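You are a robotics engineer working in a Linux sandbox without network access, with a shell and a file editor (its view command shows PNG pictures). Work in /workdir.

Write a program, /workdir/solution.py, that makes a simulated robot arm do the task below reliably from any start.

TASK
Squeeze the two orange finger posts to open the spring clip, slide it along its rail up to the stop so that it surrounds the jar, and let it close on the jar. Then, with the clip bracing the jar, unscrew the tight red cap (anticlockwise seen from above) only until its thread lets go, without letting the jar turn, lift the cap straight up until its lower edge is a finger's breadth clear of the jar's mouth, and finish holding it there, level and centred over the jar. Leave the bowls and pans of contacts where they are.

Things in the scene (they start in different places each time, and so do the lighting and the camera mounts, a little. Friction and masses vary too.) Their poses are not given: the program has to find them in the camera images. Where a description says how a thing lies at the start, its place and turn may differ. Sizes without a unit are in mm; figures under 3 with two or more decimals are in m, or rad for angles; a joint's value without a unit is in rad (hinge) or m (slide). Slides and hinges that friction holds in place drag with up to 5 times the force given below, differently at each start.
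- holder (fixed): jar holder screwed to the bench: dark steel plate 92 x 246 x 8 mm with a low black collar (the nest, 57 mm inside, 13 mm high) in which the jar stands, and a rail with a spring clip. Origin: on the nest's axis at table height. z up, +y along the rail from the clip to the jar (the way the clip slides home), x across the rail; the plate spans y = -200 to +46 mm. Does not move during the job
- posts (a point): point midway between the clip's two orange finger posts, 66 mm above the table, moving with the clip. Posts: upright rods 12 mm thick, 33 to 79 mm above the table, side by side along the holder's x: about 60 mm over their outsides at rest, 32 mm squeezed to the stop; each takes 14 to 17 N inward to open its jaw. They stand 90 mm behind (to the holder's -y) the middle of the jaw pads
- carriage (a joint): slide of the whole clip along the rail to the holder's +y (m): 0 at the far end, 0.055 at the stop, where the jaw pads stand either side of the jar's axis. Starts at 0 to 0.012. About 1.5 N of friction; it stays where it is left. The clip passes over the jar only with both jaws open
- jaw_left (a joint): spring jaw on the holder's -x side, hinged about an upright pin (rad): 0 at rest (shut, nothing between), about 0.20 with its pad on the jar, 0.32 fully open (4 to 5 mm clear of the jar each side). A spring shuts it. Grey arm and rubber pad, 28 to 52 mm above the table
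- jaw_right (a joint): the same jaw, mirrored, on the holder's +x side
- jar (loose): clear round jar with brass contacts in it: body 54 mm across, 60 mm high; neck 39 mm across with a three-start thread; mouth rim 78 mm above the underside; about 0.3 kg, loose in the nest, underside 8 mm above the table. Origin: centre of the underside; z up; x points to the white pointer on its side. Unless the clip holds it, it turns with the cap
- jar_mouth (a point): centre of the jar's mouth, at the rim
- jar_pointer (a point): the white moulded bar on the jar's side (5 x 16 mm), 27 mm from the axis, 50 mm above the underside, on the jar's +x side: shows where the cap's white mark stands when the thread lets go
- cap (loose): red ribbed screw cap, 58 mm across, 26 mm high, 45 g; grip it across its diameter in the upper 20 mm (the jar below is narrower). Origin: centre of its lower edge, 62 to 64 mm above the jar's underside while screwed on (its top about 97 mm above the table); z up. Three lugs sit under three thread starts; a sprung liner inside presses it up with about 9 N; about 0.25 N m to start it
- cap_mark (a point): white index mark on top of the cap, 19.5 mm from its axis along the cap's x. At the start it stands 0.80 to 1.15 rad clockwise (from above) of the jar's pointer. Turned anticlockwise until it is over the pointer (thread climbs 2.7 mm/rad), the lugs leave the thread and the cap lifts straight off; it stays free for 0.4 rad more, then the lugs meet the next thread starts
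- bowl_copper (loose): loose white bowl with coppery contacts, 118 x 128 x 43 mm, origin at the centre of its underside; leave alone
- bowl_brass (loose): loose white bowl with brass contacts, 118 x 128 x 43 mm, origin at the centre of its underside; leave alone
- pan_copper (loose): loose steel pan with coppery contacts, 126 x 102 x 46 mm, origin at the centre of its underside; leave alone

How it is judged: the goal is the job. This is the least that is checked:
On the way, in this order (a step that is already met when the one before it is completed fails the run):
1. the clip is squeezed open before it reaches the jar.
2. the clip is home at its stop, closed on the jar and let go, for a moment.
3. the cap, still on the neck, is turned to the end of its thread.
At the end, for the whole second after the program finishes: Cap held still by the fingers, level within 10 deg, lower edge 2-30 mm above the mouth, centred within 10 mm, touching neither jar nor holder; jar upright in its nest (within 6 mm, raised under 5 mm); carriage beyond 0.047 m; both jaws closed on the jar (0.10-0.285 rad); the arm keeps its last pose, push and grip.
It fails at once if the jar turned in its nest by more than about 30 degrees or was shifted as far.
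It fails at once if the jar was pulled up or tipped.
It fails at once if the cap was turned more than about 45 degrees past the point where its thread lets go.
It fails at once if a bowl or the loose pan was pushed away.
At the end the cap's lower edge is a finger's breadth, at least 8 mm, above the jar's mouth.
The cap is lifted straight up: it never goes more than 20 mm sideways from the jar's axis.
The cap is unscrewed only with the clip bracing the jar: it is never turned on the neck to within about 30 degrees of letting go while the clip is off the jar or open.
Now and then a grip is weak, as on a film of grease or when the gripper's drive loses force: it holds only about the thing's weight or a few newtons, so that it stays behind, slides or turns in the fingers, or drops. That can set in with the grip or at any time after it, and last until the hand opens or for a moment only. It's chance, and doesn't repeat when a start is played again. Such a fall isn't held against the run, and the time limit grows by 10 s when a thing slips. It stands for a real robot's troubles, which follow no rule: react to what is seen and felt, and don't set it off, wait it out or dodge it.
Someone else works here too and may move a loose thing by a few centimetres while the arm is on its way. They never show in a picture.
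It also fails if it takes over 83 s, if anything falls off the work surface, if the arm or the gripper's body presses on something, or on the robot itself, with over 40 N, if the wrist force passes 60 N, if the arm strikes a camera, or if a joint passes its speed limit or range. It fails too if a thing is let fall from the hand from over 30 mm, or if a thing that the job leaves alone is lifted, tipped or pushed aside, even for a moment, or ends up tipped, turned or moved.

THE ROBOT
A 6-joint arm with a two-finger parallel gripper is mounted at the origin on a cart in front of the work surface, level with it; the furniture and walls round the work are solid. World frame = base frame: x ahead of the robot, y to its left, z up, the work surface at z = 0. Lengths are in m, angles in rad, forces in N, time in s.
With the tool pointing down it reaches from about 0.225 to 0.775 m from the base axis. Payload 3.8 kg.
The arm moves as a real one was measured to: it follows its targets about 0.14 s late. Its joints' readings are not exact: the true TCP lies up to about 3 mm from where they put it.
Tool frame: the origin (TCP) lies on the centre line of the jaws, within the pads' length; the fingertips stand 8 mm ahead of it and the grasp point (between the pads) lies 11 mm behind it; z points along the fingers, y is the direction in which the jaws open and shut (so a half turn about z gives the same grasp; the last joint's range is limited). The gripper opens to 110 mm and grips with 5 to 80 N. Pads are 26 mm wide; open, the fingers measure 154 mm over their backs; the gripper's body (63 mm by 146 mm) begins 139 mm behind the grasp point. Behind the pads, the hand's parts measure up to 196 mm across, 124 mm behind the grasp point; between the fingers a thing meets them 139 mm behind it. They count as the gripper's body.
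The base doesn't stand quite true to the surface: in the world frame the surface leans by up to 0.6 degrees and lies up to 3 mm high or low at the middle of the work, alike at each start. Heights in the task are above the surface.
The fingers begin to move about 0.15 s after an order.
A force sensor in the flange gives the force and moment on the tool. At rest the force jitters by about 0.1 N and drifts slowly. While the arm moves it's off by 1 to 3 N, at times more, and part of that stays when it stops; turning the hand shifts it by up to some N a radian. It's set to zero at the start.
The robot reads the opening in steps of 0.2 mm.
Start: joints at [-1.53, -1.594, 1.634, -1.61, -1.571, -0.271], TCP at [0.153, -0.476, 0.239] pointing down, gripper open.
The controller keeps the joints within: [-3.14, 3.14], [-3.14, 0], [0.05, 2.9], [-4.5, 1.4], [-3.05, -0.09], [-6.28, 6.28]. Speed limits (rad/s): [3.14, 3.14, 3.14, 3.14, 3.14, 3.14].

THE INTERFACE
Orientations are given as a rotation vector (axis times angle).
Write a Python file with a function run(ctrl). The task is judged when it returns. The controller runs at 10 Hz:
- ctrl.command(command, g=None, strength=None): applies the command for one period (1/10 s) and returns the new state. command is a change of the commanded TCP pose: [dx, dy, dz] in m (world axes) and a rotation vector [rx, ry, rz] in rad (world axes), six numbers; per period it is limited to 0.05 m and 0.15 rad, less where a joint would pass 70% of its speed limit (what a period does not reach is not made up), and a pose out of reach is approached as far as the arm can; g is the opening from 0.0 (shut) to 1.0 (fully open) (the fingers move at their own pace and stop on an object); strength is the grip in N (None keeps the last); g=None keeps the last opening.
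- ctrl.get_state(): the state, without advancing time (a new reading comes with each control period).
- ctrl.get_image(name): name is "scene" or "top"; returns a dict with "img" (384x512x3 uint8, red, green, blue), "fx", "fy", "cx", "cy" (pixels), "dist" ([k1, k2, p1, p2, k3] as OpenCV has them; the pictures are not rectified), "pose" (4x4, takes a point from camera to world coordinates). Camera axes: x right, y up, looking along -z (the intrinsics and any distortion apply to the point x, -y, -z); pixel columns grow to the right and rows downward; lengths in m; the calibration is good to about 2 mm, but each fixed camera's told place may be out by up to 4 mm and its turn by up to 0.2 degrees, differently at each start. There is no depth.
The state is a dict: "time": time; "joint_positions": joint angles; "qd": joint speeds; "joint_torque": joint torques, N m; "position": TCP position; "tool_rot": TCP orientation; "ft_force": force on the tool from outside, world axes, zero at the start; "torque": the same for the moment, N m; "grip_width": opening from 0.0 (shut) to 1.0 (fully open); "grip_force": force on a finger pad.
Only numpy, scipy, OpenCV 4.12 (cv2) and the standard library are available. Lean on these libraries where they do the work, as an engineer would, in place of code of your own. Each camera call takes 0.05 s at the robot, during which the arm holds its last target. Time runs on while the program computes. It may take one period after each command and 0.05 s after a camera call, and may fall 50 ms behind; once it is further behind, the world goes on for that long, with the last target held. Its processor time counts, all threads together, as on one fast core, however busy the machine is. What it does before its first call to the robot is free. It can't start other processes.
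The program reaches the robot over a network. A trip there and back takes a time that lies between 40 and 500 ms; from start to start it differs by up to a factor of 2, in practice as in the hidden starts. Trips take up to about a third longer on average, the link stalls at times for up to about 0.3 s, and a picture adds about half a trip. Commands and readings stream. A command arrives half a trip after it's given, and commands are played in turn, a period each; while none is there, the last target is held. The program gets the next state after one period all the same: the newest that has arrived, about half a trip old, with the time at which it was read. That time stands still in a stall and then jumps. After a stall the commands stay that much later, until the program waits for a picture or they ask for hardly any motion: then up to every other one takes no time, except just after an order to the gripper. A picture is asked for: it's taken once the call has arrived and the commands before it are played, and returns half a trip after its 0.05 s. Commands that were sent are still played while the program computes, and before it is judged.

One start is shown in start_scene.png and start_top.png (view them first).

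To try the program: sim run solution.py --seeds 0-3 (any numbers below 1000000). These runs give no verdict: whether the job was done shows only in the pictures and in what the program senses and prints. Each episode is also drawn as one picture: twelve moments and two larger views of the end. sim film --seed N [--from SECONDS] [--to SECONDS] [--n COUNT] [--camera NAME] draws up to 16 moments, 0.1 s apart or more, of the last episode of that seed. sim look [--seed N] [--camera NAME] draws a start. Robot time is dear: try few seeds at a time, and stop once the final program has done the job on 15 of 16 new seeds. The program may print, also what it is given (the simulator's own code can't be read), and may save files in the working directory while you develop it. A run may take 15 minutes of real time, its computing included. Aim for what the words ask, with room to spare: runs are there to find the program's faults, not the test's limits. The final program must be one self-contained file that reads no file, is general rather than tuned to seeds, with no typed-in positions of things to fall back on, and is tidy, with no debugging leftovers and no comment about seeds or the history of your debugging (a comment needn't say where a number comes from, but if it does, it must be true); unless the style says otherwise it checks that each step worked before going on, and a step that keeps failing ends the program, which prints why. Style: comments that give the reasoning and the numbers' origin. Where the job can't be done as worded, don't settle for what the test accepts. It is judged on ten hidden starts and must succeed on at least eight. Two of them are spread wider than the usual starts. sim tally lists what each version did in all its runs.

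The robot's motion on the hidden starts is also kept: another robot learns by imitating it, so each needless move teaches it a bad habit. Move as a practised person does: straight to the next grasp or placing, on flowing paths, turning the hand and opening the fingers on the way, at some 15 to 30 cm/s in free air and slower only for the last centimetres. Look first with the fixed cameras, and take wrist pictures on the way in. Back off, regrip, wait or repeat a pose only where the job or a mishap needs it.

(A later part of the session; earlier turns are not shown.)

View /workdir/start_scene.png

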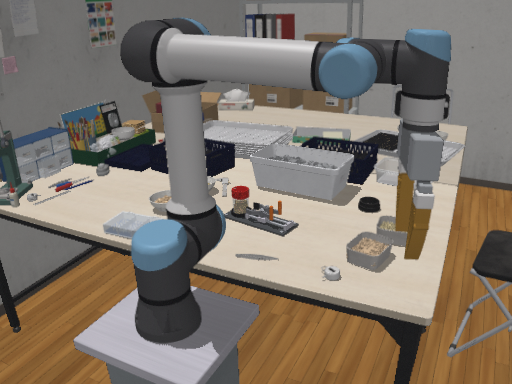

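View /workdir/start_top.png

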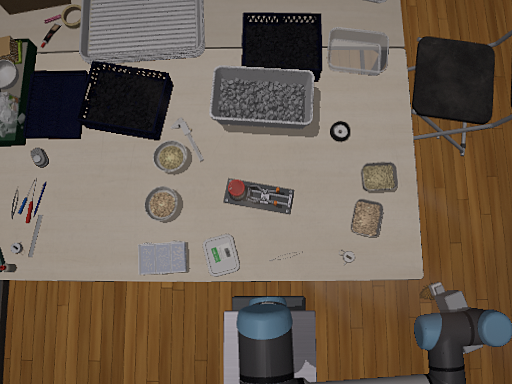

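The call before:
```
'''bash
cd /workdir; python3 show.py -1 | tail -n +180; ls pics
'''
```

```text
open     21.54 cmd  581.8  176.2  64.0 -0.300 | p  581.8  176.2  64.1 -0.300 | F  -0.6  -1.5  -0.2 M  0.02 -0.01 -0.031 | w  77.0 g  0.0
open     21.65 cmd  581.8  176.2  64.0 -0.300 | p  581.8  176.1  64.0 -0.300 | F  -1.0  -2.1  -0.2 M  0.02  0.00 -0.034 | w  77.0 g  0.0
tocap    21.75 cmd  581.8  176.2  65.0 -0.300 | p  581.9  176.1  64.1 -0.300 | F  -1.0  -1.8  -0.2 M  0.02  0.01 -0.029 | w  77.0 g  0.0
tocap    21.82 cmd  581.8  176.2  70.3 -0.300 | p  581.8  176.1  64.0 -0.300 | F  -0.7  -1.6  -0.1 M  0.02  0.01 -0.031 | w  77.0 g  0.0
tocap    21.95 cmd  581.8  176.2  80.8 -0.300 | p  581.8  176.1  64.0 -0.300 | F  -0.7  -1.7  -0.3 M  0.03  0.00 -0.032 | w  77.0 g  0.0
tocap    22.04 cmd  581.8  176.2  94.5 -0.300 | p  581.8  176.2  64.0 -0.300 | F  -0.8  -1.9  -0.7 M  0.03 -0.00 -0.029 | w  77.0 g  0.0
tocap    22.14 cmd  581.8  176.2 108.2 -0.300 | p  581.7  176.1  64.5 -0.300 | F  -0.9  -1.5  -0.3 M  0.02 -0.01 -0.024 | w  77.0 g  0.0
tocap    22.23 cmd  581.8  176.2 118.7 -0.300 | p  581.7  176.1  67.0 -0.300 | F  -0.3  -1.8  -0.8 M  0.02 -0.01 -0.019 | w  77.0 g  0.0
tocap    22.32 cmd  581.8  176.2 124.0 -0.300 | p  581.7  176.1  73.0 -0.300 | F  -0.1  -1.8  -0.0 M  0.02 -0.01 -0.028 | w  77.0 g  0.0
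tocap    22.45 cmd  581.8  176.2 125.0 -0.300 | p  581.8  176.1  86.7 -0.300 | F  -1.0  -1.8  -0.4 M  0.02  0.00 -0.027 | w  77.0 g  0.0
tocap    23.57 cmd  581.8  176.3 125.0 -0.302 | p  581.8  176.1 125.1 -0.300 | F  -0.5  -1.8   0.3 M  0.02  0.00 -0.023 | w  77.0 g  0.0
tocap    23.67 cmd  581.8  177.1 125.0 -0.318 | p  581.8  176.1 125.0 -0.300 | F  -0.8  -1.5   0.4 M  0.01 -0.01 -0.024 | w  77.0 g  0.0
tocap    23.70 cmd  581.8  179.2 125.0 -0.355 | p  581.8  176.2 125.0 -0.300 | F  -0.7  -1.5   0.6 M  0.01 -0.01 -0.020 | w  77.0 g  0.0
tocap    23.80 cmd  581.8  182.7 125.0 -0.420 | p  581.8  176.2 125.0 -0.300 | F  -0.5  -1.3   0.4 M  0.02 -0.01 -0.026 | w  77.0 g  0.0
tocap    23.93 cmd  581.8  187.7 125.0 -0.512 | p  581.8  176.2 125.0 -0.300 | F  -0.9  -1.5   0.2 M  0.02 -0.00 -0.016 | w  77.0 g  0.0
tocap    24.02 cmd  581.8  194.2 125.0 -0.629 | p  581.8  176.4 125.0 -0.304 | F  -0.4  -1.4   0.1 M -0.00 -0.00 -0.023 | w  80.9 g  0.0
tocap    24.17 cmd  581.8  201.8 125.0 -0.768 | p  581.8  178.0 125.0 -0.335 | F  -0.4  -1.2  -0.2 M -0.02  0.00 -0.014 | w  82.4 g  0.0
tocap    24.24 cmd  581.8  210.2 125.0 -0.923 | p  581.8  179.8 125.0 -0.368 | F  -0.8  -2.0   0.3 M -0.01  0.00 -0.029 | w  82.4 g  0.0
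tocap    24.38 cmd  581.8  219.1 125.0 -1.085 | p  581.8  184.9 125.0 -0.463 | F  -0.5  -2.7  -0.3 M -0.01  0.01 -0.030 | w  82.4 g  0.0
tocap    24.47 cmd  581.8  227.9 125.0 -1.247 | p  581.9  190.0 125.1 -0.555 | F  -0.4  -2.8   1.0 M -0.02 -0.01 -0.026 | w  82.4 g  0.0
tocap    24.52 cmd  581.8  236.4 125.0 -1.402 | p  581.8  193.8 125.1 -0.624 | F  -0.9  -3.9   0.1 M  0.00 -0.01 -0.043 | w  82.4 g  0.0
tocap    24.62 cmd  581.8  243.9 125.0 -1.541 | p  581.8  199.8 125.0 -0.731 | F  -0.8  -2.8  -0.3 M -0.02 -0.01 -0.040 | w  82.4 g  0.0
tocap    24.78 cmd  581.8  250.4 125.0 -1.659 | p  581.8  211.0 125.0 -0.932 | F  -1.2  -2.1  -0.2 M  0.00 -0.01 -0.050 | w  82.4 g  0.0
tocap    24.87 cmd  581.8  255.4 125.0 -1.750 | p  581.9  218.1 125.0 -1.053 | F  -1.8  -2.4   0.2 M  0.02 -0.01 -0.048 | w  82.4 g  0.0
tocap    24.98 cmd  581.8  258.9 125.0 -1.815 | p  581.9  228.2 125.0 -1.227 | F  -2.8  -1.2  -0.1 M  0.03 -0.02 -0.046 | w  82.4 g  0.0
tocap    25.06 cmd  581.8  261.0 125.0 -1.852 | p  581.9  234.5 125.0 -1.337 | F  -3.4  -2.1  -0.3 M  0.04 -0.01 -0.047 | w  82.4 g  0.0
tocap    25.18 cmd  581.8  261.8 125.0 -1.868 | p  581.9  243.9 125.1 -1.507 | F  -2.4  -1.0  -0.6 M  0.06 -0.02 -0.063 | w  82.4 g  0.0
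tocap    25.28 cmd  581.8  262.0 125.0 -1.871 | p  581.8  250.2 125.0 -1.621 | F  -3.3  -1.9  -0.4 M  0.06 -0.01 -0.066 | w  82.4 g  0.0
tocap    25.33 cmd  581.8  262.0 124.4 -1.871 | p  581.8  252.8 125.1 -1.669 | F  -3.6  -2.7  -0.9 M  0.06 -0.02 -0.063 | w  82.4 g  0.0
tocap    25.40 cmd  581.8  262.0 120.9 -1.871 | p  581.8  255.8 125.0 -1.723 | F  -3.3  -1.3  -0.4 M  0.07 -0.02 -0.062 | w  82.4 g  0.0
tocap    25.50 cmd  581.8  262.0 114.0 -1.871 | p  581.8  259.0 125.0 -1.781 | F  -4.2  -2.0   0.7 M  0.05 -0.02 -0.055 | w  82.4 g  0.0
tocap    25.64 cmd  581.8  262.0 105.0 -1.871 | p  581.8  261.3 125.0 -1.824 | F  -3.7  -1.5   0.4 M  0.05 -0.03 -0.061 | w  82.4 g  0.0
tocap    25.77 cmd  581.8  262.0  96.0 -1.871 | p  581.8  261.8 124.9 -1.835 | F  -3.6  -2.0   0.2 M  0.02 -0.02 -0.055 | w  82.4 g  0.0
tocap    25.88 cmd  581.8  262.0  89.1 -1.871 | p  581.9  261.9 123.5 -1.837 | F  -3.0  -1.7   0.5 M  0.01 -0.02 -0.046 | w  82.4 g  0.0
tocap    25.98 cmd  581.8  262.0  85.6 -1.871 | p  581.9  262.0 119.6 -1.837 | F  -3.2  -1.4   0.4 M  0.01 -0.01 -0.047 | w  82.4 g  0.0
tocap    26.07 cmd  581.8  262.0  85.0 -1.871 | p  582.0  262.0 113.5 -1.837 | F  -3.7  -2.3   1.1 M  0.02 -0.02 -0.047 | w  82.4 g  0.0
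tocap    26.14 cmd  581.8  262.0  85.0 -1.871 | p  582.0  261.9 108.0 -1.837 | F  -4.3  -1.5   0.4 M  0.01 -0.03 -0.055 | w  82.4 g  0.0
tocap    26.27 cmd  581.8  262.0  85.0 -1.871 | p  581.8  262.0  96.8 -1.837 | F  -4.1  -1.9  -0.5 M  0.02 -0.01 -0.048 | w  82.4 g  0.0
tocap    26.34 cmd  581.8  262.0  85.0 -1.871 | p  581.8  261.9  92.1 -1.837 | F  -3.5  -1.6  -0.3 M  0.01 -0.02 -0.055 | w  82.4 g  0.0
tocap    26.37 cmd  581.8  262.0  85.0 -1.871 | p  581.7  261.9  90.7 -1.837 | F  -3.8  -1.7  -0.7 M  0.02 -0.03 -0.060 | w  82.4 g  0.0
tocap    26.57 cmd  581.8  262.0  85.0 -1.871 | p  581.7  261.9  85.4 -1.837 | F  -3.4  -2.9  -0.3 M  0.03 -0.02 -0.054 | w  82.4 g  0.0
tocap    26.69 cmd  581.8  262.0  85.0 -1.871 | p  581.8  261.9  85.1 -1.837 | F  -3.6  -2.6   0.4 M  0.03 -0.02 -0.054 | w  82.4 g  0.0
tocap    26.75 cmd  581.8  262.0  85.0 -1.871 | p  581.8  261.9  85.1 -1.837 | F  -3.6  -2.9   0.5 M  0.02 -0.02 -0.054 | w  82.4 g  0.0
tocap    26.84 cmd  581.8  262.0  85.0 -1.871 | p  581.8  261.9  85.0 -1.837 | F  -3.5  -3.0   0.2 M  0.03 -0.02 -0.053 | w  82.4 g  0.0
cap5     27.98 cmd  581.8  262.0  85.0 -1.871 | p  581.8  262.0  85.0 -1.837 | F  -3.6  -2.7   0.2 M  0.03 -0.02 -0.058 | w  82.4 g  0.0
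cap5     28.11 cmd  581.8  262.0  85.0 -1.871 | p  581.8  261.9  85.0 -1.837 | F  -3.8  -2.8   0.6 M  0.03 -0.03 -0.057 | w  82.4 g  0.0
cap5     28.20 cmd  581.8  262.0  85.0 -1.871 | p  581.8  261.9  85.0 -1.837 | F  -3.7  -2.9   0.4 M  0.02 -0.02 -0.058 | w  82.4 g  0.0
cap5     28.32 cmd  581.8  262.0  85.0 -1.871 | p  581.8  262.0  85.1 -1.837 | F  -3.8  -2.8   0.4 M  0.02 -0.02 -0.053 | w  82.4 g  0.0
cap5     28.36 cmd  581.8  262.0  85.0 -1.871 | p  581.8  261.9  85.0 -1.837 | F  -3.9  -2.7   0.2 M  0.02 -0.02 -0.050 | w  82.0 g  0.0
cap5     28.48 cmd  581.8  262.0  85.0 -1.871 | p  581.9  261.9  85.1 -1.837 | F  -3.3  -0.9   0.4 M  0.35 -0.12 -0.068 | w  55.8 g  4.9
cap5     28.59 cmd  581.8  262.0  85.0 -1.871 | p  581.9  262.1  85.1 -1.837 | F  -3.1  -1.8   0.1 M  0.27 -0.14 -0.051 | w  55.8 g  5.0
cap5     28.67 cmd  581.8  262.0  85.0 -1.871 | p  581.9  262.0  85.1 -1.837 | F  -3.0  -1.5   0.2 M  0.28 -0.14 -0.059 | w  55.8 g  5.0
cap5     28.77 cmd  581.8  262.0  85.0 -1.871 | p  581.8  262.1  85.1 -1.837 | F  -3.0  -1.6   0.5 M  0.28 -0.13 -0.052 | w  55.8 g  5.0
cap5     28.89 cmd  581.8  262.0  85.0 -1.871 | p  581.9  262.1  85.1 -1.837 | F  -2.8  -1.6   0.2 M  0.27 -0.14 -0.060 | w  55.8 g  5.0
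cap5     28.98 cmd  581.8  262.0  85.0 -1.871 | p  581.8  262.1  85.1 -1.837 | F  -3.1  -1.5   0.4 M  0.27 -0.14 -0.058 | w  55.8 g  5.0
cap5     29.10 cmd  581.8  262.0  85.0 -1.871 | p  581.9  262.0  85.0 -1.837 | F  -2.8  -1.5   0.4 M  0.28 -0.13 -0.057 | w  55.8 g  5.0
cap5     29.23 cmd  581.8  262.0  85.0 -1.871 | p  581.8  262.0  85.0 -1.837 | F  -2.8  -2.0   0.3 M  0.27 -0.13 -0.062 | w  55.8 g  5.0
cap5     29.32 cmd  581.8  262.0  85.0 -1.871 | p  581.8  262.1  85.1 -1.837 | F  -2.9  -1.8   0.3 M  0.27 -0.14 -0.049 | w  55.8 g  5.0
cap5     29.40 cmd  581.8  262.0  85.0 -1.871 | p  581.8  262.0  85.0 -1.837 | F  -3.0  -1.5   0.3 M  0.27 -0.15 -0.065 | w  55.8 g  5.0
cap5     29.52 cmd  581.8  262.0  85.0 -1.871 | p  581.8  262.0  85.1 -1.837 | F  -3.1  -1.8   0.3 M  0.27 -0.13 -0.053 | w  55.8 g  5.0
cap5     29.61 cmd  581.8  262.0  85.0 -1.871 | p  581.9  262.0  85.0 -1.837 | F  -3.0  -1.8   0.3 M  0.27 -0.14 -0.056 | w  55.8 g  5.0
cap5     29.68 cmd  581.8  262.0  85.0 -1.871 | p  581.9  262.0  85.1 -1.837 | F  -3.1  -1.7   0.0 M  0.27 -0.14 -0.065 | w  55.8 g  5.0
cap5     29.78 cmd  581.8  262.0  85.0 -1.871 | p  581.8  262.1  85.1 -1.837 | F  -3.1  -1.6   0.3 M  0.27 -0.14 -0.055 | w  55.8 g  5.0
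cap5     29.90 cmd  581.8  262.0  85.0 -1.871 | p  581.9  262.0  85.1 -1.837 | F  -2.9  -1.7   0.3 M  0.28 -0.13 -0.060 | w  55.8 g  5.0
centre   30.02 cmd  581.8  262.0  85.0 -1.871 | p  581.9  262.0  85.1 -1.837 | F  -3.1  -2.0   0.2 M  0.27 -0.13 -0.060 | w  55.8 g  5.0
centre   30.07 cmd  581.8  262.0  85.0 -1.871 | p  581.8  262.1  85.0 -1.837 | F  -2.9  -1.9   0.2 M  0.28 -0.14 -0.057 | w  55.8 g  5.0
centre   30.23 cmd  581.8  262.0  85.0 -1.871 | p  581.9  262.0  85.0 -1.837 | F  -3.1  -1.4   0.5 M  0.27 -0.13 -0.065 | w  55.8 g  5.0
centre   30.31 cmd  581.8  262.0  85.0 -1.871 | p  581.8  262.0  85.0 -1.837 | F  -2.9  -2.0   0.3 M  0.28 -0.14 -0.054 | w  55.8 g  5.0
centre   30.39 cmd  581.8  262.0  85.0 -1.871 | p  581.9  262.1  85.0 -1.837 | F  -2.9  -1.4   0.5 M  0.27 -0.14 -0.055 | w  55.8 g  5.0
centre   30.48 cmd  581.8  262.0  85.0 -1.871 | p  581.8  262.1  85.0 -1.837 | F  -3.1  -1.8   0.3 M  0.27 -0.13 -0.057 | w  55.8 g  5.0
centre   30.57 cmd  581.8  262.0  85.0 -1.871 | p  581.9  262.1  85.1 -1.837 | F  -2.9  -1.9  -0.0 M  0.28 -0.13 -0.057 | w  55.8 g  5.0
centre   30.63 cmd  581.8  262.0  85.0 -1.871 | p  581.8  262.1  85.1 -1.837 | F  -3.5  -1.8   0.2 M  0.27 -0.13 -0.054 | w  55.8 g  5.0
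centre   30.63 cmd  581.8  262.0  85.0 -1.871 | p  581.8  262.1  85.1 -1.837 | F  -3.5  -1.8   0.2 M  0.27 -0.13 -0.054 | w  55.8 g  5.0
centre   30.92 cmd  581.8  262.0  85.0 -1.871 | p  581.9  262.1  85.1 -1.837 | F  -2.9  -1.7   0.1 M  0.27 -0.14 -0.052 | w  55.8 g  5.0
centre   31.02 cmd  581.8  262.0  85.0 -1.871 | p  581.8  262.1  85.1 -1.837 | F  -3.0  -2.1   0.2 M  0.27 -0.13 -0.057 | w  55.8 g  5.0
centre   31.12 cmd  581.8  262.0  85.0 -1.871 | p  581.8  262.1  85.0 -1.837 | F  -3.0  -1.9   0.1 M  0.27 -0.13 -0.057 | w  55.8 g  5.0
centre   31.21 cmd  581.8  262.0  85.0 -1.871 | p  581.9  262.0  85.1 -1.837 | F  -3.2  -1.9   0.4 M  0.28 -0.15 -0.054 | w  55.8 g  5.0
centre   31.30 cmd  581.8  262.0  85.0 -1.871 | p  581.9  262.0  85.1 -1.837 | F  -2.9  -2.0   0.4 M  0.27 -0.14 -0.063 | w  55.8 g  5.0
centre   31.39 cmd  581.8  262.0  85.0 -1.871 | p  581.8  262.0  85.1 -1.837 | F  -2.8  -1.6   0.2 M  0.27 -0.14 -0.059 | w  55.8 g  5.0
cap40    31.49 cmd  581.8  262.0  85.0 -1.871 | p  581.8  262.1  85.0 -1.837 | F  -3.2  -1.8   0.3 M  0.28 -0.14 -0.056 | w  55.8 g  5.0
cap40    31.60 cmd  581.8  262.0  85.0 -1.871 | p  581.8  262.0  85.0 -1.837 | F  -2.7  -1.8   0.2 M  0.27 -0.14 -0.060 | w  55.8 g  5.0
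cap40    31.70 cmd  581.8  262.0  85.0 -1.871 | p  581.9  262.0  85.1 -1.837 | F  -3.1  -1.6   0.4 M  0.28 -0.14 -0.049 | w  55.8 g  5.0
cap40    31.81 cmd  581.8  262.0  85.0 -1.871 | p  581.9  262.0  85.1 -1.837 | F  -3.0  -1.7   0.6 M  0.26 -0.14 -0.053 | w  54.1 g 40.4
cap40    31.93 cmd  581.8  262.0  85.0 -1.871 | p  581.8  262.0  85.0 -1.837 | F  -3.0  -1.3   0.5 M  0.27 -0.14 -0.050 | w  54.1 g 40.4
cap40    31.98 cmd  581.8  262.0  85.0 -1.871 | p  581.9  262.0  85.1 -1.837 | F  -3.2  -1.5   0.4 M  0.28 -0.13 -0.047 | w  54.1 g 40.4
cap40    32.09 cmd  581.8  262.0  85.0 -1.871 | p  581.9  262.0  85.1 -1.837 | F  -3.2  -1.8   0.3 M  0.27 -0.13 -0.054 | w  54.1 g 40.4
cap40    32.20 cmd  581.8  262.0  85.0 -1.871 | p  581.8  262.1  85.1 -1.837 | F  -3.2  -1.7   0.3 M  0.27 -0.14 -0.049 | w  54.1 g 40.4
cap40    32.31 cmd  581.8  262.0  85.0 -1.871 | p  581.8  262.0  85.0 -1.837 | F  -3.1  -1.6   0.4 M  0.27 -0.14 -0.048 | w  54.1 g 40.4
cap40    32.42 cmd  581.8  262.0  85.0 -1.871 | p  581.9  262.1  85.1 -1.837 | F  -2.9  -1.5   0.4 M  0.28 -0.13 -0.050 | w  54.1 g 40.4
turn     33.58 cmd  581.8  262.0  85.1 -1.841 | p  581.9  262.1  85.1 -1.837 | F  -3.4  -1.6   0.4 M  0.27 -0.13 -0.057 | w  54.1 g 40.4
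turn     33.67 cmd  581.8  262.0  85.2 -1.811 | p  581.8  262.0  85.1 -1.837 | F  -3.3  -1.4   0.4 M  0.27 -0.14 -0.047 | w  54.1 g 40.4
turn     33.75 cmd  581.8  262.0  85.2 -1.781 | p  581.8  262.0  85.1 -1.837 | F  -2.9  -1.5   0.2 M  0.28 -0.13 -0.051 | w  54.1 g 40.4
turn     33.82 cmd  581.8  262.0  85.3 -1.751 | p  581.9  262.0  85.0 -1.837 | F  -3.1  -1.7   0.1 M  0.27 -0.14 -0.050 | w  54.1 g 40.4
turn     33.95 cmd  581.8  262.0  85.4 -1.721 | p  581.8  262.1  85.1 -1.822 | F  -3.1  -2.0   0.4 M  0.29  0.06 -0.106 | w  54.1 g 40.4
turn     34.07 cmd  581.8  262.0  85.5 -1.691 | p  581.7  262.1  85.1 -1.792 | F  -3.3  -0.1   1.1 M  0.35  0.08 -0.116 | w  54.1 g 40.4
turn     34.17 cmd  581.8  262.0  85.6 -1.661 | p  581.8  262.1  85.3 -1.763 | F  -4.0  -1.0   0.3 M  0.34  0.06 -0.127 | w  54.1 g 40.4
turn     34.27 cmd  581.8  262.0  85.6 -1.631 | p  581.8  262.1  85.3 -1.731 | F  -2.8  -0.6  -0.0 M  0.31  0.05 -0.118 | w  54.1 g 40.4
turn     34.32 cmd  581.8  262.0  85.7 -1.601 | p  581.8  262.1  85.3 -1.718 | F  -2.8  -0.4   0.7 M  0.30  0.07 -0.124 | w  54.1 g 40.4
turn     34.38 cmd  581.8  262.0  85.8 -1.571 | p  581.8  262.0  85.4 -1.698 | F  -3.6  -0.6   0.3 M  0.33  0.03 -0.118 | w  54.1 g 40.4
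turn     34.47 cmd  581.8  262.0  85.9 -1.541 | p  581.8  262.0  85.5 -1.673 | F  -2.9  -0.9  -0.4 M  0.32  0.03 -0.115 | w  54.1 g 40.4
turn     34.62 cmd  581.8  262.0  86.0 -1.511 | p  581.7  262.0  85.5 -1.626 | F  -3.8  -0.5  -0.1 M  0.24  0.01 -0.108 | w  54.1 g 40.4
turn     34.74 cmd  581.8  262.0  86.1 -1.481 | p  581.8  262.0  85.7 -1.591 | F  -3.8  -1.5  -0.4 M  0.14 -0.02 -0.100 | w  54.1 g 40.4
turn     34.83 cmd  581.8  262.0  86.1 -1.451 | p  581.8  261.9  85.8 -1.568 | F  -3.0  -1.7   0.4 M  0.06 -0.04 -0.100 | w  54.1 g 40.4
turn     34.97 cmd  581.8  262.0  86.2 -1.421 | p  581.8  262.0  85.9 -1.530 | F  -3.7  -1.6   0.2 M -0.01 -0.06 -0.106 | w  54.1 g 40.4
turn     35.07 cmd  581.8  262.0  86.3 -1.391 | p  581.9  261.9  86.0 -1.501 | F  -2.9  -1.9  -0.4 M  0.03 -0.03 -0.094 | w  54.1 g 40.4
turn     35.17 cmd  581.8  262.0  86.4 -1.361 | p  581.8  261.9  86.0 -1.468 | F  -3.2  -1.2  -0.3 M  0.12  0.00 -0.124 | w  54.1 g 40.4
turn     35.25 cmd  581.8  262.0  86.5 -1.331 | p  581.8  262.0  86.1 -1.446 | F  -2.1  -0.7   0.3 M  0.29  0.02 -0.113 | w  54.1 g 40.4
turn     35.37 cmd  581.8  262.0  86.5 -1.301 | p  581.8  262.2  86.2 -1.411 | F  -3.0  -0.6  -0.1 M  0.59  0.04 -0.139 | w  54.1 g 40.4
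turn     35.46 cmd  581.8  262.0  86.6 -1.271 | p  581.7  262.2  86.2 -1.383 | F  -3.7   1.0  -0.1 M  0.78  0.05 -0.156 | w  54.1 g 40.4
turn     35.56 cmd  581.8  262.0  86.7 -1.241 | p  581.7  262.3  86.3 -1.353 | F  -3.3   0.3  -0.4 M  0.87  0.15 -0.142 | w  54.1 g 40.4
turn     35.64 cmd  581.8  262.0  86.8 -1.211 | p  581.7  262.3  86.4 -1.328 | F  -2.5   0.9   0.2 M  0.85  0.19 -0.143 | w  54.1 g 40.4
turn     35.75 cmd  581.8  262.0  86.9 -1.181 | p  581.6  262.3  86.4 -1.296 | F  -2.8   0.9  -0.1 M  0.85  0.22 -0.144 | w  54.1 g 40.4
turn     35.87 cmd  581.8  262.0  86.9 -1.151 | p  581.7  262.3  86.5 -1.260 | F  -2.7   1.0  -0.4 M  0.87  0.24 -0.140 | w  54.1 g 40.4
turn     35.96 cmd  581.8  262.0  87.0 -1.121 | p  581.6  262.3  86.6 -1.233 | F  -3.1   0.1  -0.6 M  0.87  0.29 -0.141 | w  54.1 g 40.4
turn     36.07 cmd  581.8  262.0  87.1 -1.091 | p  581.7  262.3  86.7 -1.201 | F  -4.2   0.1   0.3 M  0.86  0.29 -0.135 | w  54.1 g 40.4
turn     36.17 cmd  581.8  262.0  87.2 -1.061 | p  581.7  262.3  86.8 -1.170 | F  -3.6   1.0   0.0 M  0.85  0.31 -0.120 | w  54.1 g 40.4
turn     36.25 cmd  581.8  262.0  87.3 -1.031 | p  581.6  262.3  86.9 -1.145 | F  -3.1   1.0   0.3 M  0.85  0.32 -0.122 | w  54.1 g 40.4
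turn     36.37 cmd  581.8  262.0  87.3 -1.001 | p  581.6  262.3  87.0 -1.110 | F  -3.7   0.7   0.2 M  0.86  0.34 -0.128 | w  54.1 g 40.4
turn     36.47 cmd  581.8  262.0  87.4 -0.971 | p  581.6  262.3  87.0 -1.081 | F  -3.3  -0.1   0.4 M  0.86  0.38 -0.128 | w  54.1 g 40.4
turn     36.57 cmd  581.8  262.0  87.5 -0.941 | p  581.6  262.3  87.1 -1.050 | F  -3.1   0.1   0.4 M  0.88  0.44 -0.124 | w  54.1 g 40.4
turn     36.66 cmd  581.8  262.0  87.6 -0.911 | p  581.6  262.3  87.2 -1.023 | F  -3.2   0.5   0.7 M  0.86  0.49 -0.127 | w  54.1 g 40.4
turn     36.77 cmd  581.8  262.0  87.7 -0.881 | p  581.5  262.4  87.3 -0.988 | F  -3.0   0.9   0.0 M  0.94  0.57 -0.135 | w  54.1 g 40.4
turn     36.82 cmd  581.8  262.0  87.8 -0.851 | p  581.5  262.4  87.3 -0.977 | F  -3.0   1.1   0.4 M  0.98  0.60 -0.137 | w  54.1 g 40.4
turn     36.95 cmd  581.8  262.0  87.8 -0.821 | p  581.5  262.4  87.4 -0.940 | F  -4.1   1.5   0.6 M  1.10  0.71 -0.134 | w  54.1 g 40.4
turn     37.07 cmd  581.8  262.0  87.9 -0.791 | p  581.4  262.5  87.5 -0.905 | F  -3.4   2.0   0.3 M  1.17  0.80 -0.134 | w  54.1 g 40.4
turn     37.16 cmd  581.8  262.0  88.0 -0.761 | p  581.5  262.5  87.6 -0.878 | F  -3.3   1.2   0.3 M  1.21  0.86 -0.123 | w  54.1 g 40.4
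turn     37.25 cmd  581.8  262.0  88.1 -0.731 | p  581.5  262.5  87.7 -0.850 | F  -4.1   2.2   0.9 M  1.20  0.91 -0.107 | w  54.1 g 40.4
turn     37.34 cmd  581.8  262.0  88.2 -0.701 | p  581.5  262.5  87.8 -0.823 | F  -4.3   2.3   2.2 M  1.23  0.95 -0.119 | w  54.1 g 40.4
turn     37.47 cmd  581.8  262.0  88.2 -0.701 | p  581.5  262.6  88.0 -0.785 | F  -4.6   1.6   2.6 M  1.19  1.22 -0.107 | w  54.1 g 40.5
turn     37.53 cmd  581.8  262.0  88.2 -0.701 | p  581.5  262.6  88.1 -0.765 | F  -5.7   1.3   3.9 M  1.21  1.30 -0.113 | w  54.1 g 40.5
turn     37.59 cmd  581.8  262.0  88.2 -0.701 | p  581.4  262.6  88.1 -0.748 | F  -4.5   0.8   4.0 M  1.24  1.40 -0.120 | w  54.1 g 40.5
turn     37.59 cmd  581.8  262.0  88.2 -0.701 | p  581.4  262.6  88.1 -0.748 | F  -4.5   0.8   4.0 M  1.24  1.40 -0.120 | w  54.1 g 40.5
turn     37.88 cmd  581.8  262.0  88.2 -0.701 | p  581.3  262.7  88.2 -0.674 | F  -6.1   1.8   3.8 M  1.43  1.70 -0.125 | w  54.1 g 40.5
turn     37.94 cmd  581.8  262.0  88.2 -0.701 | p  581.3  262.7  88.3 -0.670 | F  -6.3   1.9   3.7 M  1.44  1.71 -0.127 | w  54.1 g 40.5
turn     38.06 cmd  581.8  262.0  88.2 -0.701 | p  581.3  262.7  88.2 -0.667 | F  -6.2   2.6   3.4 M  1.45  1.72 -0.124 | w  54.1 g 40.5
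turn     38.17 cmd  581.8  262.0  88.2 -0.701 | p  581.2  262.7  88.2 -0.667 | F  -5.8   2.0   3.1 M  1.47  1.72 -0.125 | w  54.1 g 40.5
turn     38.27 cmd  581.8  262.0  88.2 -0.701 | p  581.2  262.7  88.2 -0.667 | F  -6.1   2.1   3.3 M  1.45  1.73 -0.123 | w  54.1 g 40.5
turn     38.37 cmd  581.8  262.0  88.2 -0.701 | p  581.3  262.7  88.2 -0.667 | F  -6.0   2.1   3.2 M  1.44  1.73 -0.125 | w  54.1 g 40.5
lift     39.44 cmd  581.8  262.0  88.2 -0.701 | p  581.2  262.7  88.2 -0.667 | F  -5.8   1.9   3.2 M  1.45  1.73 -0.122 | w  54.1 g 40.5
lift     39.58 cmd  581.8  262.0  88.7 -0.701 | p  581.3  262.7  88.3 -0.667 | F  -6.0   2.0   3.4 M  1.44  1.72 -0.125 | w  54.1 g 40.5
lift     39.67 cmd  581.8  262.0  89.9 -0.701 | p  581.2  262.8  88.3 -0.667 | F  -6.0   2.2   3.2 M  1.44  1.73 -0.123 | w  54.1 g 40.5
lift     39.77 cmd  581.8  262.0  91.8 -0.701 | p  581.3  262.7  88.3 -0.667 | F  -5.8   2.1   3.1 M  1.44  1.70 -0.125 | w  54.1 g 40.5
lift     39.88 cmd  581.8  262.0  94.5 -0.701 | p  581.2  262.7  88.3 -0.667 | F  -5.6   2.3   1.8 M  1.40  1.58 -0.103 | w  54.1 g 40.4
lift     39.97 cmd  581.8  262.0  97.7 -0.701 | p  581.2  262.7  88.6 -0.667 | F  -6.3   1.4   1.3 M  1.25  1.60 -0.076 | w  54.1 g 40.4
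lift     40.07 cmd  581.8  262.0 101.3 -0.701 | p  581.1  262.6  89.5 -0.667 | F  -5.8   1.1   0.3 M  1.15  1.51 -0.071 | w  54.1 g 40.4
lift     40.17 cmd  581.8  262.0 105.0 -0.701 | p  581.1  262.4  91.0 -0.667 | F  -4.3   0.2  -1.8 M  0.98  1.20 -0.068 | w  54.1 g 40.4
lift     40.27 cmd  581.8  262.0 108.6 -0.701 | p  581.4  262.3  93.4 -0.667 | F  -1.1  -0.3  -1.2 M  0.64  0.05 -0.040 | w  54.1 g 40.4
lift     40.38 cmd  581.8  262.0 111.9 -0.701 | p  581.7  262.2  97.1 -0.667 | F  -0.9   0.4  -1.9 M  0.68  0.01 -0.026 | w  54.1 g 40.4
lift     40.48 cmd  581.8  262.0 114.5 -0.701 | p  581.7  262.0 100.3 -0.667 | F  -1.7  -2.2  -0.6 M  0.01 -0.01 -0.037 | w  54.1 g 40.4
lift     40.58 cmd  581.8  262.0 116.4 -0.701 | p  581.8  261.9 103.9 -0.667 | F  -1.6  -1.9  -0.7 M  0.03 -0.01 -0.044 | w  54.1 g 40.4
lift     40.68 cmd  581.8  262.0 117.6 -0.701 | p  581.8  261.9 107.7 -0.667 | F  -1.0  -1.4  -0.9 M  0.03 -0.00 -0.035 | w  54.1 g 40.4
lift     40.75 cmd  581.8  262.0 118.1 -0.701 | p  581.8  261.9 109.9 -0.667 | F  -1.1  -1.9  -0.3 M  0.03  0.01 -0.038 | w  54.1 g 40.4
lift     40.84 cmd  581.8  262.0 118.2 -0.701 | p  581.8  261.9 112.5 -0.667 | F  -1.2  -1.9  -0.7 M  0.02 -0.00 -0.038 | w  54.1 g 40.4
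lift     40.98 cmd  581.8  262.0 118.2 -0.701 | p  581.8  262.0 115.5 -0.667 | F  -0.9  -1.8  -1.1 M  0.04  0.01 -0.022 | w  54.1 g 40.4
lift     41.02 cmd  581.8  262.0 118.2 -0.701 | p  581.8  261.9 116.2 -0.667 | F  -0.9  -1.6  -1.1 M  0.03  0.01 -0.032 | w  54.1 g 40.4
lift     41.17 cmd  581.8  262.0 118.2 -0.701 | p  581.8  261.9 117.6 -0.667 | F  -1.2  -2.5  -0.7 M  0.03 -0.00 -0.043 | w  54.1 g 40.4
lift     41.27 cmd  581.8  262.0 118.2 -0.701 | p  581.8  262.0 118.0 -0.667 | F  -0.8  -2.1  -0.5 M  0.03 -0.00 -0.031 | w  54.1 g 40.4
lift     41.38 cmd  581.8  262.0 118.2 -0.701 | p  581.8  261.9 118.1 -0.667 | F  -1.1  -1.8  -0.8 M  0.02  0.00 -0.040 | w  54.1 g 40.4
lift     41.45 cmd  581.8  262.0 118.2 -0.701 | p  581.8  261.9 118.1 -0.667 | F  -1.0  -2.0  -0.8 M  0.02 -0.01 -0.032 | w  54.1 g 40.4
lift     41.54 cmd  581.8  262.0 118.2 -0.701 | p  581.8  261.9 118.2 -0.667 | F  -0.8  -1.9  -0.8 M  0.02 -0.00 -0.027 | w  54.1 g 40.4
lift     41.63 cmd  581.8  262.0 118.2 -0.701 | p  581.8  261.9 118.1 -0.667 | F  -1.0  -2.2  -1.0 M  0.03 -0.00 -0.033 | w  54.1 g 40.4
lift     41.75 cmd  581.8  262.0 118.2 -0.701 | p  581.8  261.9 118.1 -0.667 | F  -1.3  -1.8  -0.8 M  0.03  0.01 -0.032 | w  54.1 g 40.4
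lift     41.87 cmd  581.8  262.0 118.2 -0.701 | p  581.8  261.9 118.1 -0.667 | F  -1.2  -2.0  -0.9 M  0.03  0.01 -0.030 | w  54.1 g 40.4
film_13_2.png
look_1.png
m_scene.png
m_top.png
```

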